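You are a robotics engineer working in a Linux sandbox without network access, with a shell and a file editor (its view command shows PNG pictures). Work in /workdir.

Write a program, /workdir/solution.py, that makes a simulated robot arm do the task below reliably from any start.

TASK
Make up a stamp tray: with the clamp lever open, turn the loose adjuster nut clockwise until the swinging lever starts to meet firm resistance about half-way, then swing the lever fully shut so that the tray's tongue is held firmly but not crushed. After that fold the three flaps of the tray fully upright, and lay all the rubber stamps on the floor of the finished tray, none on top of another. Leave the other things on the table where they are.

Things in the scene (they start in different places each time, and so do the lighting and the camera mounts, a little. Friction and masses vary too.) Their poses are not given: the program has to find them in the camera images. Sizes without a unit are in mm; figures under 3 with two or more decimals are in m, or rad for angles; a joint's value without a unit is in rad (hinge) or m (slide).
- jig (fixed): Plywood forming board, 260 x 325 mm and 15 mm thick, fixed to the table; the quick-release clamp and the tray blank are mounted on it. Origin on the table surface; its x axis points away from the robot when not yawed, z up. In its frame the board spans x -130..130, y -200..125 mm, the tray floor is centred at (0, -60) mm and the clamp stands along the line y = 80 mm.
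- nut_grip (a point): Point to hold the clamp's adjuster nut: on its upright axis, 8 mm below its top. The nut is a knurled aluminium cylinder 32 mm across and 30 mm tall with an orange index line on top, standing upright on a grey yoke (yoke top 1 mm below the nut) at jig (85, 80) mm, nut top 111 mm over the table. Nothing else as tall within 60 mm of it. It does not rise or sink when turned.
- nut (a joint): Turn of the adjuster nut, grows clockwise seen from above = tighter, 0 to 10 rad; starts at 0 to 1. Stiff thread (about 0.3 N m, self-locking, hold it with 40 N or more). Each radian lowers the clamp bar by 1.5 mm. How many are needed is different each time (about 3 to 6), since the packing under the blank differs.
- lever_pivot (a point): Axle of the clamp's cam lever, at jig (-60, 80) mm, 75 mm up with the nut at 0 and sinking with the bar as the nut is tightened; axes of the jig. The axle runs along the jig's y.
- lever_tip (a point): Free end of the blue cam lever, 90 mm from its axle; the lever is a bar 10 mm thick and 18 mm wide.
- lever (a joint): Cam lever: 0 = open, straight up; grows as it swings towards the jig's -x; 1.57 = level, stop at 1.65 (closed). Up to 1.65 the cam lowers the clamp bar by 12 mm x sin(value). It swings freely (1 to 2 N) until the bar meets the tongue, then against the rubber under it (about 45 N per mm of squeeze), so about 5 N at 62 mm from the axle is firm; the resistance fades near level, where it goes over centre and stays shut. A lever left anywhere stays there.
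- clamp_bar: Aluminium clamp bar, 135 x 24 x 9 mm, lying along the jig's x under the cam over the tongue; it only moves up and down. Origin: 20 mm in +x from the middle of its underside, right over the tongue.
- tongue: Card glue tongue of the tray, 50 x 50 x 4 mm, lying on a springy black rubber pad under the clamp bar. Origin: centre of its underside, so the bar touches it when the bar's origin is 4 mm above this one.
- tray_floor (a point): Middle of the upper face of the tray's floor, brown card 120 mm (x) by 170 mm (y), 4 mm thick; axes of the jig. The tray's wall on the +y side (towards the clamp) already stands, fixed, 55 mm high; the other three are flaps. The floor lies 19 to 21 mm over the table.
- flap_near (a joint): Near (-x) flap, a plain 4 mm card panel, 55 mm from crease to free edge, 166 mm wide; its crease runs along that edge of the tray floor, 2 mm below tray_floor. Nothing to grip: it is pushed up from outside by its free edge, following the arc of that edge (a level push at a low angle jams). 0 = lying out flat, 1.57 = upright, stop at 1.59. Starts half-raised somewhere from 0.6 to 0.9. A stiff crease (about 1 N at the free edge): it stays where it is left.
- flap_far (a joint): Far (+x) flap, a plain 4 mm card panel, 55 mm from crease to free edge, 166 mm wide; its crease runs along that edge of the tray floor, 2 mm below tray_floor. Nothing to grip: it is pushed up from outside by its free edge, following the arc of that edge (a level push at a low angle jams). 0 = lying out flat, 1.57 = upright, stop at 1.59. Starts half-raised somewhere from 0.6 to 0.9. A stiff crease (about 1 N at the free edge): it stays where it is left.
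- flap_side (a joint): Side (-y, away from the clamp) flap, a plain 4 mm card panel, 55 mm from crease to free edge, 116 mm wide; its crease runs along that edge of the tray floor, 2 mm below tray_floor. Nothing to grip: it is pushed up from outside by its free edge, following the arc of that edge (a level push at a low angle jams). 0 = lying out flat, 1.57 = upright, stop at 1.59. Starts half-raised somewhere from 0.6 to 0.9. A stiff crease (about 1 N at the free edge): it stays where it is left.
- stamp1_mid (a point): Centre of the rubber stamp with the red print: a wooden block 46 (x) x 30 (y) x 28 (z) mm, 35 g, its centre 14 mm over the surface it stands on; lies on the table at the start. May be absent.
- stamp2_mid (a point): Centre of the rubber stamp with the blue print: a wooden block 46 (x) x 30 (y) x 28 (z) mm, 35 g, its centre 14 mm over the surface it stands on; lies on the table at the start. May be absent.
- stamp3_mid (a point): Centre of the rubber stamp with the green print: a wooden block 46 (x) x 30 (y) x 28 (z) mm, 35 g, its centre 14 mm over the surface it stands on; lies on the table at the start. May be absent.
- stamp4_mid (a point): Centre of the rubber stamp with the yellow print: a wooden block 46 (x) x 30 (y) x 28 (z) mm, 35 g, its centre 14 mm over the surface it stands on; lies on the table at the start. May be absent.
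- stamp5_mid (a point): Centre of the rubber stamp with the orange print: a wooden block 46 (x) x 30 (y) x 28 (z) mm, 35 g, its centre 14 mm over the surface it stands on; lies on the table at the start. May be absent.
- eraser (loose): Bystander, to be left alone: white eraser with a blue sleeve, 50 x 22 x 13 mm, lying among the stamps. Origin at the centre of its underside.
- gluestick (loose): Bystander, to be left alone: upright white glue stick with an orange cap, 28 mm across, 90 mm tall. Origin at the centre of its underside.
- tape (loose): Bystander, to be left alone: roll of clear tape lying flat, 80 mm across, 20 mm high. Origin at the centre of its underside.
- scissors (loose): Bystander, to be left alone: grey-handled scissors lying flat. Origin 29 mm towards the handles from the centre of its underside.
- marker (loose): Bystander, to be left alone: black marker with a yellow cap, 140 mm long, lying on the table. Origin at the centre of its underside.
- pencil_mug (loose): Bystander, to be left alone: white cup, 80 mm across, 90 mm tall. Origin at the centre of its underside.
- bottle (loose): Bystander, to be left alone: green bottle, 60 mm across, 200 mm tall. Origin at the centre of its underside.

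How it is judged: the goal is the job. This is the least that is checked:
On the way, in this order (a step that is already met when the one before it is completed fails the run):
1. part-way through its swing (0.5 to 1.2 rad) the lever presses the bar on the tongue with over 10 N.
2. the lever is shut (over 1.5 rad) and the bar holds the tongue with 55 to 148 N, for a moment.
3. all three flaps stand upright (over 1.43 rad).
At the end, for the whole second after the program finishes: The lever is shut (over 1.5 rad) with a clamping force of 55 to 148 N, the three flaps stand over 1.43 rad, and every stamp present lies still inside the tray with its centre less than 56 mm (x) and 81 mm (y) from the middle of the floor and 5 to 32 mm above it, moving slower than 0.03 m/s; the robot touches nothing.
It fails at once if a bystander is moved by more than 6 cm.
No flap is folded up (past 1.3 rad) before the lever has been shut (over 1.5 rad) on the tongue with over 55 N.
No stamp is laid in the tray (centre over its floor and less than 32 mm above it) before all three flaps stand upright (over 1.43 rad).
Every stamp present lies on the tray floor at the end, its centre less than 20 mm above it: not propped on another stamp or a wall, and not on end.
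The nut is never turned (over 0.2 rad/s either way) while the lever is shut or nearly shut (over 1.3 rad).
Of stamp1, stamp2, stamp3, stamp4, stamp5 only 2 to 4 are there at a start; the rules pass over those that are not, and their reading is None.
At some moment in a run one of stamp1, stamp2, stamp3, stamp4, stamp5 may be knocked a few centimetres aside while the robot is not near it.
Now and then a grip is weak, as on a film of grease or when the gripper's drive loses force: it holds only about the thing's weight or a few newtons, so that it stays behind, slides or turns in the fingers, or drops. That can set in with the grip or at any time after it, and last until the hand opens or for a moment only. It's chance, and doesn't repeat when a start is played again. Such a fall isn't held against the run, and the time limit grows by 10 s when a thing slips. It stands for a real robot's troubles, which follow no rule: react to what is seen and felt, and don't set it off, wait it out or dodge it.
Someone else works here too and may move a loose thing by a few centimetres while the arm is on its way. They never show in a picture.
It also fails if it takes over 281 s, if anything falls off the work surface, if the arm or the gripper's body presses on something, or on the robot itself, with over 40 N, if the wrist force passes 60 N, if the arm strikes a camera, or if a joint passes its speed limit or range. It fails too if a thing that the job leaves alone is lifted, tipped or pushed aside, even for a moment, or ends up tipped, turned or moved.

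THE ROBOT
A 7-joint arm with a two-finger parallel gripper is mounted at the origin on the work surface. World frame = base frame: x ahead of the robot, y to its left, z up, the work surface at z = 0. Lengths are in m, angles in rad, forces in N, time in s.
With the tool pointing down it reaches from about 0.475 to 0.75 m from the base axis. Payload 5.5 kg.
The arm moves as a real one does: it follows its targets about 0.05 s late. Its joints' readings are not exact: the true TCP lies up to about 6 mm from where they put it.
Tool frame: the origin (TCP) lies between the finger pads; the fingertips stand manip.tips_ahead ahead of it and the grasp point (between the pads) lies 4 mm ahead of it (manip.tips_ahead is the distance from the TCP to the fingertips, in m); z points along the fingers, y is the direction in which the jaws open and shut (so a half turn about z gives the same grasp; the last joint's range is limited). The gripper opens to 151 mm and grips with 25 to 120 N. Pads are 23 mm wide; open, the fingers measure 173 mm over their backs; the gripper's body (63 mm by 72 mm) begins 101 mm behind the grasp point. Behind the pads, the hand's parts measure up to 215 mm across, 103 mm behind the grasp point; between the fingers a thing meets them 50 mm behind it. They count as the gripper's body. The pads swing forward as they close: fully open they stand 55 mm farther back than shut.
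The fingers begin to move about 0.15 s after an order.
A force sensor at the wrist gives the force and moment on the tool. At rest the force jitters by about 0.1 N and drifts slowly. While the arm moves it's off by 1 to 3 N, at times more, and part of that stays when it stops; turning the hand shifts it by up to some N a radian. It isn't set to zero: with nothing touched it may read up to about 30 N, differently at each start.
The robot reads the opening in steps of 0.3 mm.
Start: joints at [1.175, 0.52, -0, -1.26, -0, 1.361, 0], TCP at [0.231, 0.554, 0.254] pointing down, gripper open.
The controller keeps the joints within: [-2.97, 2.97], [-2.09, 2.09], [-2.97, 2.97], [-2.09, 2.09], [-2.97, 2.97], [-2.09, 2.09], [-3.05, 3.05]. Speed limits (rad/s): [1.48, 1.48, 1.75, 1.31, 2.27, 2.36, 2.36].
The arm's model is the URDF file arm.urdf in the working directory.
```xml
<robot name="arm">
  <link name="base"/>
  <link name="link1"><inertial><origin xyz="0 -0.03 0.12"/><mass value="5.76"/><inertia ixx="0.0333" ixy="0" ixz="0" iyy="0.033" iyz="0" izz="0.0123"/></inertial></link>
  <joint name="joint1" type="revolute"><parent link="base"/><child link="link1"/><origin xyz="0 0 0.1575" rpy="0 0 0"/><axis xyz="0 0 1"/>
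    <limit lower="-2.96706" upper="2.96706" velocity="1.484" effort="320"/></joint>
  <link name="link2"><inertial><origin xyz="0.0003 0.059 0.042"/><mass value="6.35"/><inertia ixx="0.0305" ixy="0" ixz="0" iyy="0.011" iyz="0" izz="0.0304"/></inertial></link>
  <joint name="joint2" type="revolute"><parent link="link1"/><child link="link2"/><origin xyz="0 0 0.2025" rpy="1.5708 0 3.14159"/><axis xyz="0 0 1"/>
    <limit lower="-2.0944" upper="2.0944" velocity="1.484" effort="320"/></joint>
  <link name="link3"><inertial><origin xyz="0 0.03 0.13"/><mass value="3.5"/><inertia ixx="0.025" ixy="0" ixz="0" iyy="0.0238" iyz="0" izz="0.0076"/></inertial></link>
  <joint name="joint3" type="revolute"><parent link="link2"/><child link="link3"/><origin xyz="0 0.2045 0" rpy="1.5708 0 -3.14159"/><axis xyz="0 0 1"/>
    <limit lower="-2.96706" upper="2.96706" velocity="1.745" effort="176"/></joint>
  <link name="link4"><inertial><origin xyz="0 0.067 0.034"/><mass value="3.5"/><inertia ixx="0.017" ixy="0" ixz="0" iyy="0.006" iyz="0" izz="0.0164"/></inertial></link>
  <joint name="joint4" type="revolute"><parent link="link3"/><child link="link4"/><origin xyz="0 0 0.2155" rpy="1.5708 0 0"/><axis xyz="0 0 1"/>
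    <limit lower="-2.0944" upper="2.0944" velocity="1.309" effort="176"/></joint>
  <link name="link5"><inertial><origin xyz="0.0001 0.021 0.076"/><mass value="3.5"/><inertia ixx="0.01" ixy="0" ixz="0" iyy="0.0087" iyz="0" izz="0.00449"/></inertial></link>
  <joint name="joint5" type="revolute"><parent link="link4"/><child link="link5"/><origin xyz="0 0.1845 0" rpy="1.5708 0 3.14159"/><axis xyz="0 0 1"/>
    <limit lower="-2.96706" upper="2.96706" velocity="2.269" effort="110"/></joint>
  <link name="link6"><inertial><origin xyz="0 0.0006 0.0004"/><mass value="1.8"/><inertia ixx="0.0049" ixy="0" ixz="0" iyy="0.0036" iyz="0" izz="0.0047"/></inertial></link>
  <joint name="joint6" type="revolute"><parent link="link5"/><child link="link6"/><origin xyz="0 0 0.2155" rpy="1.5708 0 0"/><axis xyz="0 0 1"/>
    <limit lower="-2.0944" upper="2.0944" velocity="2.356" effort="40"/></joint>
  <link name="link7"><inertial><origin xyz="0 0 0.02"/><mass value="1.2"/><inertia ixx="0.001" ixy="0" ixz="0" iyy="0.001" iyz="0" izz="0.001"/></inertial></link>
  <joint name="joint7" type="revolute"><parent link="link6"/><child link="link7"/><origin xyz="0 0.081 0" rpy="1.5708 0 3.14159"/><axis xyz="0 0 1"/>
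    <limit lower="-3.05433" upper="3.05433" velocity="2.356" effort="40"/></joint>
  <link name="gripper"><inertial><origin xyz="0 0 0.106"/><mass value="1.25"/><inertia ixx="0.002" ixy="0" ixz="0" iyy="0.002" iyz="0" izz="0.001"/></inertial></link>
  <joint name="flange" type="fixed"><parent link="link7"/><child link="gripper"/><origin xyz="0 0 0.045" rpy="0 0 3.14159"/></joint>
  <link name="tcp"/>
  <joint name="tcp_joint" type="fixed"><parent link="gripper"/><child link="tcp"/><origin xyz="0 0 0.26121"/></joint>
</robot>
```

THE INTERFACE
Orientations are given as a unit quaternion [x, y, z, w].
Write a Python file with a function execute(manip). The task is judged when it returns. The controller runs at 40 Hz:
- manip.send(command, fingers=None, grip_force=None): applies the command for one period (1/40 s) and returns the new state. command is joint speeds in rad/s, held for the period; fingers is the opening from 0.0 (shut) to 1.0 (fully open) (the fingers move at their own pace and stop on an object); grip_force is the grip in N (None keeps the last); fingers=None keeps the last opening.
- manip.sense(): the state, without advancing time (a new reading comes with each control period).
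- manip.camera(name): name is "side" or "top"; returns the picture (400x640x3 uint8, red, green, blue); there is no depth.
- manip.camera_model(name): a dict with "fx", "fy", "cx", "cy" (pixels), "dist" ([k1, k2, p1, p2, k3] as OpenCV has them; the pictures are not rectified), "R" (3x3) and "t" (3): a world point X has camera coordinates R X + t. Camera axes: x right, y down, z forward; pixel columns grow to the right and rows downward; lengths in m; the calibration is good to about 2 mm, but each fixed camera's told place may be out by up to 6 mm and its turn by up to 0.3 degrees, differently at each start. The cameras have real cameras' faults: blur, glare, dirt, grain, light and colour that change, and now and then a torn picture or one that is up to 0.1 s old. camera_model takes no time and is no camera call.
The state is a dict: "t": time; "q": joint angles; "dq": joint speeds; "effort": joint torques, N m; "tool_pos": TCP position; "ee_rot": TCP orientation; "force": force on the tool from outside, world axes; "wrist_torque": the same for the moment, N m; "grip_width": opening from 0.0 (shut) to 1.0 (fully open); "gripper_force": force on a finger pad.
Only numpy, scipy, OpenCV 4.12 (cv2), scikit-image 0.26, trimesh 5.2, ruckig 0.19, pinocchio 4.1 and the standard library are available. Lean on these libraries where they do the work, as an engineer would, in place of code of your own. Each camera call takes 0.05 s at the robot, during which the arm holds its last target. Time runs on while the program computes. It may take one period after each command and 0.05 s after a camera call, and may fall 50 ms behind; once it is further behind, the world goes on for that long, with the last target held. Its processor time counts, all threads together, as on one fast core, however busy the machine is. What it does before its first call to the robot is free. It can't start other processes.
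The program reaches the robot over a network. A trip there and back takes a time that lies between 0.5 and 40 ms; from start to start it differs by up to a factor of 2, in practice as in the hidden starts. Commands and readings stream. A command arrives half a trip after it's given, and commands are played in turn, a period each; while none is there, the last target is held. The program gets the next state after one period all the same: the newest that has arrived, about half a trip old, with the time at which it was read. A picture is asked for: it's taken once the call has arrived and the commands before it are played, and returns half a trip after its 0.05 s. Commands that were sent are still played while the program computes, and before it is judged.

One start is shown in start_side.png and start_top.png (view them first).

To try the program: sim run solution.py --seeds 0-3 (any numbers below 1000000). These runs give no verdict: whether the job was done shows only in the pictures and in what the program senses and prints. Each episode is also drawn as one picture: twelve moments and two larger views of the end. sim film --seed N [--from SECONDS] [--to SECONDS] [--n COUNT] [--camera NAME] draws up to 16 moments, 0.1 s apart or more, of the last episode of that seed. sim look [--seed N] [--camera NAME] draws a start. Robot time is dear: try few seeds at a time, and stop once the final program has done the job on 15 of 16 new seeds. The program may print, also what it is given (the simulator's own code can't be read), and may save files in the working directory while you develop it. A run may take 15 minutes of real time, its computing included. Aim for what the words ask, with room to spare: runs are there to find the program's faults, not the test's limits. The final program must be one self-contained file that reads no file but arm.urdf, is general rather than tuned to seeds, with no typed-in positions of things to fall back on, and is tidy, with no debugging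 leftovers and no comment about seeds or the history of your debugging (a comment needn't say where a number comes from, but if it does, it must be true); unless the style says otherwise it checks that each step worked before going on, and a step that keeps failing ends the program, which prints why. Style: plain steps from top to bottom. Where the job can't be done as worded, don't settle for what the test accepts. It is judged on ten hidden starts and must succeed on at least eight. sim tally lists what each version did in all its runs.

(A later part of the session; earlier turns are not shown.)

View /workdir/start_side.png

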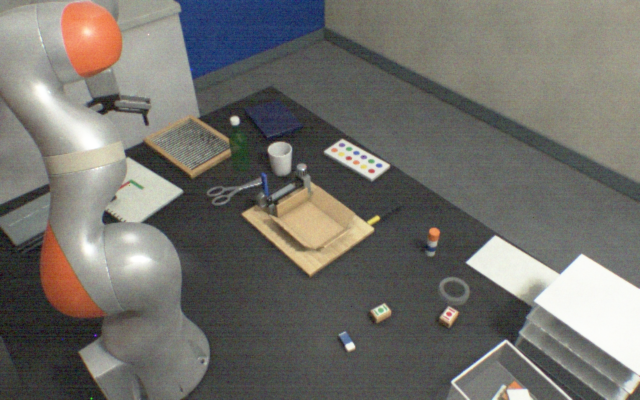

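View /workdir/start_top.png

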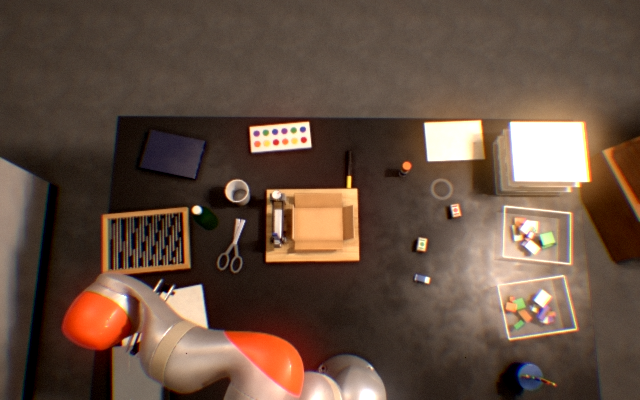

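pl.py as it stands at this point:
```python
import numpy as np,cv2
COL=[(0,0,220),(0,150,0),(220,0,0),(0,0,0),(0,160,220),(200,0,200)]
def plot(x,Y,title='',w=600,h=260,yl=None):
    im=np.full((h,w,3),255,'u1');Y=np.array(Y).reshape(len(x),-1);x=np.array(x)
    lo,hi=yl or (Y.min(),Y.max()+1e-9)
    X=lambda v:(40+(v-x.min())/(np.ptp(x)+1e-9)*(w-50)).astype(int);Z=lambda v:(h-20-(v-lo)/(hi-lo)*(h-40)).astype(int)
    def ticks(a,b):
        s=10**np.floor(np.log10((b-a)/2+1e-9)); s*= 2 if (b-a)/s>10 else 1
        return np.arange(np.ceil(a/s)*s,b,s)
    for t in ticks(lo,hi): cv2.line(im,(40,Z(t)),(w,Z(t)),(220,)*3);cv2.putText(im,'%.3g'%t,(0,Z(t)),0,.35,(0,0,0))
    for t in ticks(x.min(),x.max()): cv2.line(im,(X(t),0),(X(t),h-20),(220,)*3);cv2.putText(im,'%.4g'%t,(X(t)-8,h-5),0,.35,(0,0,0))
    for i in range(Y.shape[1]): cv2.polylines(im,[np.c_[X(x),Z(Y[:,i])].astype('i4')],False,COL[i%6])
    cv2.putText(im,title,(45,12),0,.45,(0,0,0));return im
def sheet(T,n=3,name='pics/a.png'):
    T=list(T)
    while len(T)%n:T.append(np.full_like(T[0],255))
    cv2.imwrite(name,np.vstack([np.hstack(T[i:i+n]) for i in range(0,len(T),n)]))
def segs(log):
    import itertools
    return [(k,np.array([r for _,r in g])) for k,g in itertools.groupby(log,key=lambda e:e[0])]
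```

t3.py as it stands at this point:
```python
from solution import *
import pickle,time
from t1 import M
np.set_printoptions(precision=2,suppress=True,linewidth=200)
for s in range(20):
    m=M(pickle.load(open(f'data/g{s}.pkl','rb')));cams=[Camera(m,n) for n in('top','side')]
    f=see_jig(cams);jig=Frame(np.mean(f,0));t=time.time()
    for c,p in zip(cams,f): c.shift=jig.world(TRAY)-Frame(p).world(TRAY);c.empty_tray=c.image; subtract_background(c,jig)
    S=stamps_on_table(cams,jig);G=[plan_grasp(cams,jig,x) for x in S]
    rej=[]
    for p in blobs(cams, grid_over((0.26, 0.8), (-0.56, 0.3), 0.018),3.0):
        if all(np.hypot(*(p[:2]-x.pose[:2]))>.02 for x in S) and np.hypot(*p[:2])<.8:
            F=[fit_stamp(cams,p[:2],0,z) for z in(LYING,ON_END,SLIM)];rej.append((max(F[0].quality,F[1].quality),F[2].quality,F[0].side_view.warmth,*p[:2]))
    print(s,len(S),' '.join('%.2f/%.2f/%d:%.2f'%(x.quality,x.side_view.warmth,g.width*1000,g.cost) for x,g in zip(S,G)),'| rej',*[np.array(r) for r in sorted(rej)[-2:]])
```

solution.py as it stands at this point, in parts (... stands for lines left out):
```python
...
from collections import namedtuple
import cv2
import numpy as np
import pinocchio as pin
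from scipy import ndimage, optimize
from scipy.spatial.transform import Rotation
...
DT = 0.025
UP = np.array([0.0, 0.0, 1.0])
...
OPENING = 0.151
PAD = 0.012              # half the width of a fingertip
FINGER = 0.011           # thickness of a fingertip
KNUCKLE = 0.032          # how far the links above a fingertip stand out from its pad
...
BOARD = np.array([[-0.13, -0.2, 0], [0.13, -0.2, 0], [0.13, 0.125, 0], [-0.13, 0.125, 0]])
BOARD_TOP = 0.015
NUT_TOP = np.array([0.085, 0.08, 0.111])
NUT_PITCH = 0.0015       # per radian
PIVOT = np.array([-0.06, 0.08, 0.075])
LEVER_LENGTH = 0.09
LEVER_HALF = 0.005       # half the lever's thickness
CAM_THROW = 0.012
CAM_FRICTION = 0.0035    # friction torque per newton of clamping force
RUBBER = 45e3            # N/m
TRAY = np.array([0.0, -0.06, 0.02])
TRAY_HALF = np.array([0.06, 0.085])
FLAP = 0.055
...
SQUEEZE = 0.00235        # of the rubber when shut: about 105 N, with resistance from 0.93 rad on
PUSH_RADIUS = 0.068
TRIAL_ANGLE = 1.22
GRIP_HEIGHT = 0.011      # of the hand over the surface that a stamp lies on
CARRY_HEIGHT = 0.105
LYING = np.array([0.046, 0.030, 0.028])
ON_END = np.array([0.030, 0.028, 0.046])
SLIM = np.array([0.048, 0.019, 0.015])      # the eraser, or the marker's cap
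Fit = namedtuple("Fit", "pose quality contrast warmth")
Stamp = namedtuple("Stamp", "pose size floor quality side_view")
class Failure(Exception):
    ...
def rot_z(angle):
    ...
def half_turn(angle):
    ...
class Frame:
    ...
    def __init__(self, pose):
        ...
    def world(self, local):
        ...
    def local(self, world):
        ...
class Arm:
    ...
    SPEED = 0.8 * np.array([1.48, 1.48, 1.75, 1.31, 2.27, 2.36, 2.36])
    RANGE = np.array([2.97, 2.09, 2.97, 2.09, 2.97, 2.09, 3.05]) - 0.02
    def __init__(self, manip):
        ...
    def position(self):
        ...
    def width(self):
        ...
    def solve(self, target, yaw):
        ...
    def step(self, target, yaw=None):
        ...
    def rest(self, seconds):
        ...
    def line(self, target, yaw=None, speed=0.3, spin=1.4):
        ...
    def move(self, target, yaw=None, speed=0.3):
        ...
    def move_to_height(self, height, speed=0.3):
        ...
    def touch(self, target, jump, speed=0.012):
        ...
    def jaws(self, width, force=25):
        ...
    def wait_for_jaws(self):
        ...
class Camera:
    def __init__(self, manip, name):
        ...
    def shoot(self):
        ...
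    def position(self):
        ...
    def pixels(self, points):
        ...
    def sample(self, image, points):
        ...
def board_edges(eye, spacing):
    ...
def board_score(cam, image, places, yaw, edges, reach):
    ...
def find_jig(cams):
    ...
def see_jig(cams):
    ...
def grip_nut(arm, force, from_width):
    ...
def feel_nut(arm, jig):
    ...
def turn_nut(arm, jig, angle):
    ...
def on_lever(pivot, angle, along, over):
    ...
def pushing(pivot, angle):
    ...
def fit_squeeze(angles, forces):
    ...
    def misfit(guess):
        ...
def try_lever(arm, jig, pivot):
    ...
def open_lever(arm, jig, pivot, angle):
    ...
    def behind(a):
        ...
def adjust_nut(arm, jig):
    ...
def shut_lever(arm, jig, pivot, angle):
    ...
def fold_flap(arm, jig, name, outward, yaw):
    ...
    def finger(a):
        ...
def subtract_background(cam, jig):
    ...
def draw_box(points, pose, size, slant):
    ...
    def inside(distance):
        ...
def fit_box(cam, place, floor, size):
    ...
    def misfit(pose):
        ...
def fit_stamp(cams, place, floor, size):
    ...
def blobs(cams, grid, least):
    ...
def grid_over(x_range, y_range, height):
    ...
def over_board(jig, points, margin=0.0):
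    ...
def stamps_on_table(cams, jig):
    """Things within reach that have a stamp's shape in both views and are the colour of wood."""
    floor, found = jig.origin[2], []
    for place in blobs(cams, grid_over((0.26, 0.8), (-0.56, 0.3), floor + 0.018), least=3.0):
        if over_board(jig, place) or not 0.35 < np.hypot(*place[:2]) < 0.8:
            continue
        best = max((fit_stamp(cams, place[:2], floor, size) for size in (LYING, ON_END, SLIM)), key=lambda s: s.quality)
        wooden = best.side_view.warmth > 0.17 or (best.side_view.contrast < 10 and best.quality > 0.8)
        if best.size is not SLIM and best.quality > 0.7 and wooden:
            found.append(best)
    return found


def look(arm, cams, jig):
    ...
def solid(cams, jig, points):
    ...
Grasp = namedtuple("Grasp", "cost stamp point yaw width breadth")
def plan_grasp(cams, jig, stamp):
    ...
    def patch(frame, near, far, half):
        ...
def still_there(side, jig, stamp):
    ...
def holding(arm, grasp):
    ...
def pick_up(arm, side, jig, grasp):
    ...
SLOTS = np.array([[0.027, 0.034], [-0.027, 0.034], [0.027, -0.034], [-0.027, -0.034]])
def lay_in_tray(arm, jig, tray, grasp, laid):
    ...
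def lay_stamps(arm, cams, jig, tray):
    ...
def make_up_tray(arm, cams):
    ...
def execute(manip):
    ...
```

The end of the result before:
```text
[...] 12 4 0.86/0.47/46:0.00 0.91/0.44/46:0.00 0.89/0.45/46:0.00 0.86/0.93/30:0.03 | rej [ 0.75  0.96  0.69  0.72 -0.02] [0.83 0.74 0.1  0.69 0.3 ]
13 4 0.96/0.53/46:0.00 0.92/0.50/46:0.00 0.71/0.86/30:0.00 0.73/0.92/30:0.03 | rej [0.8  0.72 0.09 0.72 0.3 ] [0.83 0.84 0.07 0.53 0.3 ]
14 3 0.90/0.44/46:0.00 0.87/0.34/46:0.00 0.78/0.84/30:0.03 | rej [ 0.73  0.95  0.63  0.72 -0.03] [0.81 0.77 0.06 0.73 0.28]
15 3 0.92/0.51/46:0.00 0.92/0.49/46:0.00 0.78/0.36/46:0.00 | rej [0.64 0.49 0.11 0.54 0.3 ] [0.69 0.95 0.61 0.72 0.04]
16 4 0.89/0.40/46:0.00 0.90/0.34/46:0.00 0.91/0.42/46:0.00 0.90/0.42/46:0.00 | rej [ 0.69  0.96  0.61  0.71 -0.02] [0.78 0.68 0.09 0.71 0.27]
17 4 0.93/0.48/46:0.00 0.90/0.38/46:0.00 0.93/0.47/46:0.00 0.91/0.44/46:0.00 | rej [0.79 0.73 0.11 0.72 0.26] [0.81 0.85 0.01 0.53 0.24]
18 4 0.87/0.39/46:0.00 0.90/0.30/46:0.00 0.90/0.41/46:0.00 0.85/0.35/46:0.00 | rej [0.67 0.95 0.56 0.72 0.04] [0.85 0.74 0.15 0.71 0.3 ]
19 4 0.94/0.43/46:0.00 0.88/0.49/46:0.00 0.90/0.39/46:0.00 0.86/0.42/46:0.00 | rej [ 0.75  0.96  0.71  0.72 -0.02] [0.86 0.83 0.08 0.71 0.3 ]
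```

```bash
cd /workdir; sed -i 's/(-0.56, 0.3), floor/(-0.56, 0.15), floor/; s/for size in (LYING, ON_END, SLIM))/for size in (LYING, SLIM))/' solution.py; sed -i 's/(-0.56, 0.3)/(-0.56, 0.15)/; s/max(F\[0\].quality,F\[1\].quality)/F[0].quality/' t3.py; OMP_NUM_THREADS=1 python t3.py
```

```bash
cd /workdir; cat solution.py harness.py > x.py; time sim run x.py --seeds 4,11,12,19 2>&1 || sim run x.py --seeds 16-19
```

```text
0 2 0.91/0.52/46:0.00 0.89/0.58/46:0.01 | rej [ 0.43  0.28  0.42  0.74 -0.19] [0.64 0.96 0.68 0.71 0.01]
1 2 0.89/0.40/46:0.00 0.90/0.43/46:0.01 | rej [ 0.58  0.53  0.45  0.75 -0.2 ] [ 0.58  0.95  0.7   0.71 -0.02]
2 2 0.95/0.55/46:0.00 0.91/0.48/46:0.03 | rej [ 0.54  0.59  0.06  0.61 -0.28] [ 0.66  0.95  0.69  0.73 -0.  ]
3 2 0.93/0.44/46:0.02 0.88/0.40/46:0.03 | rej [ 0.42  0.61  0.02  0.58 -0.37] [ 0.54  0.9   0.61  0.72 -0.02]
4 4 0.92/0.51/46:0.00 0.90/0.42/46:0.00 0.89/0.45/46:0.00 0.89/0.46/46:0.00 | rej [ 0.45  0.3   0.23  0.74 -0.21] [0.65 0.96 0.65 0.71 0.  ]
5 2 0.89/0.43/46:0.00 0.90/0.47/46:0.00 | rej [ 0.47  0.58 -0.01  0.48 -0.25] [0.65 0.95 0.62 0.72 0.03]
6 3 0.93/0.47/46:0.00 0.91/0.46/46:0.00 0.92/0.48/46:0.00 | rej [ 0.44  0.55  0.03  0.39 -0.28] [0.6  0.95 0.72 0.72 0.01]
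7 2 0.91/0.43/46:0.00 0.80/0.41/46:0.00 | rej [0.62 0.92 0.43 0.72 0.03] [ 0.65  0.51  0.11  0.75 -0.21]
8 4 0.92/0.45/46:0.00 0.92/0.44/46:0.01 0.92/0.44/46:0.00 0.89/0.44/46:0.00 | rej [ 0.64  0.53  0.88  0.77 -0.15] [ 0.72  0.89  0.59  0.72 -0.02]
9 2 0.85/0.39/46:0.00 0.84/0.44/46:0.00 | rej [ 0.44  0.51 -0.    0.61 -0.24] [ 0.64  0.93  0.66  0.72 -0.  ]
10 3 0.94/0.39/46:0.03 0.93/0.41/46:0.00 0.92/0.38/46:0.00 | rej [ 0.54  0.44  0.43  0.76 -0.18] [0.57 0.95 0.57 0.72 0.  ]
11 4 0.87/0.44/46:0.00 0.86/0.42/46:0.00 0.86/0.29/46:0.00 0.89/0.34/46:0.00 | rej [ 0.61  0.59  0.01  0.66 -0.03] [ 0.69  0.59  0.73  0.78 -0.17]
12 4 0.86/0.47/46:0.00 0.91/0.44/46:0.00 0.89/0.45/46:0.00 0.86/0.93/30:0.03 | rej [ 0.46  0.56  0.01  0.48 -0.24] [ 0.68  0.96  0.69  0.72 -0.02]
13 3 0.96/0.53/46:0.00 0.92/0.50/46:0.00 0.73/0.92/30:0.03 | rej [ 0.63  0.95  0.73  0.72 -0.03] [ 0.7   0.66  0.17  0.74 -0.19]
14 3 0.90/0.44/46:0.00 0.87/0.34/46:0.00 0.78/0.84/30:0.03 | rej [ 0.63  0.58  0.    0.75 -0.21] [ 0.65  0.95  0.63  0.72 -0.03]
15 3 0.92/0.51/46:0.00 0.92/0.49/46:0.00 0.78/0.36/46:0.00 | rej [ 0.45  0.57  0.    0.6  -0.27] [0.54 0.95 0.61 0.72 0.04]
16 4 0.89/0.40/46:0.00 0.90/0.34/46:0.00 0.91/0.42/46:0.00 0.90/0.42/46:0.00 | rej [ 0.43  0.51  0.    0.4  -0.37] [ 0.68  0.96  0.61  0.71 -0.02]
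17 4 0.93/0.48/46:0.00 0.90/0.38/46:0.00 0.93/0.47/46:0.00 0.91/0.44/46:0.00 | rej [ 0.46  0.42  0.17  0.34 -0.51] [ 0.58  0.94  0.66  0.71 -0.  ]
18 4 0.87/0.39/46:0.00 0.90/0.30/46:0.00 0.90/0.41/46:0.00 0.85/0.35/46:0.00 | rej [ 0.49  0.37  0.21  0.73 -0.18] [0.6  0.95 0.56 0.72 0.04]
19 4 0.94/0.43/46:0.00 0.88/0.49/46:0.00 0.90/0.39/46:0.00 0.86/0.42/46:0.00 | rej [ 0.43  0.55  0.01  0.38 -0.26] [ 0.66  0.96  0.71  0.72 -0.02]
```

```text
seed 4: ran (115.27 s, 1.77 s of it while the program computed)
  peaks (forces smoothed over 0.04 s; joint_speed as a share of its limit): {'wrist_N': 49.98, 'joint_speed': 0.78}
  printed:
    nut at about 3.0 rad: resistance from 0.94 rad on, for about 105 N when shut
    lever shut, its stop felt 1.2 mm above the axle
    near flap upright, its stop felt -1.3 mm from where expected
    far flap upright, its stop felt +1.7 mm from where expected
    side flap upright, its stop felt +2.2 mm from where expected
    [(array([ 0.497, -0.384,  0.001]), np.float64(0.93)), (array([ 0.505, -0.258,  1.447]), np.float64(0.91)), (array([ 0.392, -0.266,  0.488]), np.float64(0.9)), (array([ 0.612, -0.366,  2.159]), np.float64(0.89))] 52.0667
    grasp 0.0 0.046
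    down 12.023195277930627 0.044260623342175065
    [(array([ 0.497, -0.384,  0.001]), np.float64(0.93)), (array([ 0.392, -0.266,  0.492]), np.float64(0.9)), (array([ 0.612, -0.366,  2.161]), np.float64(0.89))] 67.0167
    grasp 0.0 0.046
    down 12.106646753192393 0.044260623342175065
    [(array([ 0.497, -0.384,  0.001]), np.float64(0.93)), (array([ 0.612, -0.366,  2.161]), np.float64(0.89))] 82.05
    grasp 0.0 0.046
    down 11.392984926877698 0.044260623342175065
    [(array([ 0.497, -0.384,  0.001]), np.float64(0.93))] 97.6
    grasp 0.0013040615 0.046
    down None 0.045215888594164456
    [] 113.1083
    the tray is made up
    data/r_2f064993.pkl
seed 11: ran (149.22 s, 1.79 s of it while the program computed)
  peaks (forces smoothed over 0.04 s; joint_speed as a share of its limit): {'wrist_N': 59.73, 'joint_speed': 0.78}; upsets: ['stamp3 knocked at 24.0 s']
  printed:
    nut at about 3.0 rad: the lever swings freely
    nut at about 4.4 rad: resistance from 0.86 rad on, for about 131 N when shut
    nut at about 4.0 rad: resistance from 0.93 rad on, for about 108 N when shut
    lever shut, its stop felt 1.1 mm above the axle
    near flap upright, its stop felt -0.7 mm from where expected
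    far flap upright, its stop felt +1.1 mm from where expected
    side flap upright, its stop felt +1.5 mm from where expected
    [(array([ 0.605, -0.391,  2.394]), np.float64(0.86)), (array([ 0.51 , -0.389,  0.94 ]), np.float64(0.88)), (array([ 0.674, -0.241,  0.167]), np.float64(0.9)), (array([ 0.396, -0.26 ,  2.039]), np.float64(0.84))] 84.9833
    grasp 0.0 0.046
    down 9.687533591876473 0.044260623342175065
    [(array([ 0.51 , -0.389,  0.942]), np.float64(0.88)), (array([ 0.396, -0.26 ,  2.025]), np.float64(0.86)), (array([ 0.675, -0.24 ,  0.176]), np.float64(0.89))] 101.1833
    grasp 0.0 0.046
    down 9.691121267396648 0.044260623342175065
    [(array([ 0.674, -0.241,  0.162]), np.float64(0.89)), (array([ 0.396, -0.26 ,  2.042]), np.float64(0.84))] 117.0167
    grasp 0.0 0.046
    down 10.803536533392087 0.044260623342175065
    [(array([ 0.674, -0.241,  0.166]), np.float64(0.89))] 131.925
    grasp 0.03 0.03
    down 9.523066421472642 0.02802111405835544
    [] 147.0417
    the tray is made up
    data/r_30d3f1b3.pkl
seed 12: ran (122.52 s, 1.21 s of it while the program computed)
  peaks (forces smoothed over 0.04 s; joint_speed as a share of its limit): {'wrist_N': 52.48, 'joint_speed': 0.78}; upsets: ['stamp2 knocked at 15.7 s']
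  printed:
    the fingers slipped on the nut; gripping it again
    nut at about 3.0 rad: resistance from 0.85 rad on, for about 135 N when shut
    nut at about 2.6 rad: resistance from 0.92 rad on, for about 111 N when shut
    lever shut, its stop felt -0.0 mm above the axle
    near flap upright, its stop felt -0.7 mm from where expected
    far flap upright, its stop felt +1.2 mm from where expected
    side flap upright, its stop felt +1.6 mm from where expected
    [(array([ 0.623, -0.265,  0.881]), np.float64(0.92))] 73.0833
    grasp 0.0 0.046
    down 11.019114695145497 0.044260623342175065
    [(array([ 0.62 , -0.368,  0.833]), np.float64(0.77))] 88.3583
    grasp 0.07277542 0.03
    down 10.794457010584711 0.02802111405835544
    [(array([ 0.579, -0.384,  2.145]), np.float64(0.86))] 104.4333
    grasp 0.0 0.046
    down 10.964596260562512 0.044260623342175065
    [] 120.3667
    the tray is made up
    data/r_2edaa836.pkl
seed 19: ran (132.25 s, 1.22 s of it while the program computed)
  peaks (forces smoothed over 0.04 s; joint_speed as a share of its limit): {'wrist_N': 49.03, 'joint_speed': 0.78}; upsets: ['stamp5 knocked at 12.7 s']
  printed:
    nut at about 2.9 rad: resistance from 0.88 rad on, for about 124 N when shut
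    nut at about 2.6 rad: resistance from 0.93 rad on, for about 107 N when shut
    lever shut, its stop felt 0.3 mm above the axle
    near flap upright, its stop felt -0.3 mm from where expected
    far flap upright, its stop felt +0.9 mm from where expected
    side flap upright, its stop felt +1.3 mm from where expected
    [(array([ 0.595, -0.284,  0.141]), np.float64(0.94)), (array([ 0.402, -0.381, -0.101]), np.float64(0.89)), (array([ 0.598, -0.387,  0.797]), np.float64(0.9)), (array([ 0.508, -0.376,  0.418]), np.float64(0.86))] 67.9333
    grasp 0.0 0.046
    down 12.003357102115896 0.044260623342175065
    [(array([ 0.595, -0.284,  0.142]), np.float64(0.94)), (array([ 0.598, -0.388,  0.797]), np.float64(0.9)), (array([ 0.508, -0.376,  0.418]), np.float64(0.86))] 83.825
    grasp 0.0 0.046
    down 16.99597949124539 0.0436237798408488
    [(array([ 0.595, -0.284,  0.142]), np.float64(0.94)), (array([ 0.508, -0.376,  0.417]), np.float64(0.85))] 99.575
    grasp 0.0 0.046
    down 11.487623075772893 0.044260623342175065
    [(array([ 0.595, -0.284,  0.14 ]), np.float64(0.94))] 115.2
    grasp 0.0030655372 0.046
    down 11.377263264266888 0.044260623342175065
    [] 130.2167
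    the tray is made up
    data/r_2fccc752.pkl
seed 4 drawn, picture: /workdir/pics/film_28_4.png
seed 11 drawn, picture: /workdir/pics/film_28_11.png
seed 12 drawn, picture: /workdir/pics/film_28_12.png
seed 19 drawn, picture: /workdir/pics/film_28_19.png
4 run

real	2m51.546s
user	0m0.021s
sys	0m0.013s
```

```bash
cd /workdir; cat > p3.py <<'E'
from pl import *
from solution import *
import pickle,sys
def mk(l,first=None):
    c=Camera.__new__(Camera);c.name=l['name'];c.model=l['model'];c.shift=l['shift'];c.image=l['image'].astype('f4');c.empty_tray=(first or l)['image'].astype('f4')
    j=Frame([0,0,l['yaw']]);j.origin=l['origin'];return c,j
if __name__=='__main__':
  T=[];V=[]
  for f in sys.argv[1:]:
    log,looks=pickle.load(open(f'data/r_{f}.pkl','rb'))
    pk={}
    for k,a in segs(log):
        F=np.linalg.norm(a[:,8:11]-a[0,8:11],axis=1);pk[k]=max(pk.get(k,0),int(F.max()))
        if k=='lay_in_tray' or (k=='turn_nut' and f=='2edaa836'): T.append(plot(a[:,0],np.c_[a[:,8:11]-a[0,8:11],a[:,14]*1000,a[:,15],a[:,13]*100],f+k,h=200))
    print(f,pk)
    L=[l for l in looks if l['by']=='look']
    for l in L[:2]+L[-2:]:
        c,j=mk(l);g=grid_over((.3,.8),(-.5,.22),.03);g=cv2.resize(g,None,fx=2,fy=2)
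        V.append(np.ascontiguousarray(c.sample(c.image,g).astype('u1').transpose(1,0,2)[::-1,::-1,::-1]))
  sheet(T,3);sheet(V,4,'pics/b.png')
E
python p3.py 2f064993 30d3f1b3 2edaa836 2fccc752
```

View /workdir/pics/a.png

View /workdir/pics/b.png

```text
2f064993 {'make_up_tray': 5, 'feel_nut': 17, 'turn_nut': 18, 'try_lever': 11, 'shut_lever': 26, 'fold_flap': 11, 'look': 8, 'pick_up': 30, 'lay_in_tray': 60}
30d3f1b3 {'make_up_tray': 5, 'feel_nut': 17, 'turn_nut': 19, 'try_lever': 12, 'open_lever': 5, 'shut_lever': 25, 'fold_flap': 11, 'look': 8, 'pick_up': 25, 'lay_in_tray': 70}
2edaa836 {'make_up_tray': 4, 'feel_nut': 17, 'turn_nut': 19, 'try_lever': 19, 'open_lever': 5, 'shut_lever': 30, 'fold_flap': 11, 'look': 7, 'pick_up': 27, 'lay_in_tray': 61}
2fccc752 {'make_up_tray': 5, 'feel_nut': 16, 'turn_nut': 19, 'try_lever': 14, 'open_lever': 5, 'shut_lever': 29, 'fold_flap': 10, 'look': 8, 'pick_up': 31, 'lay_in_tray': 58}
```

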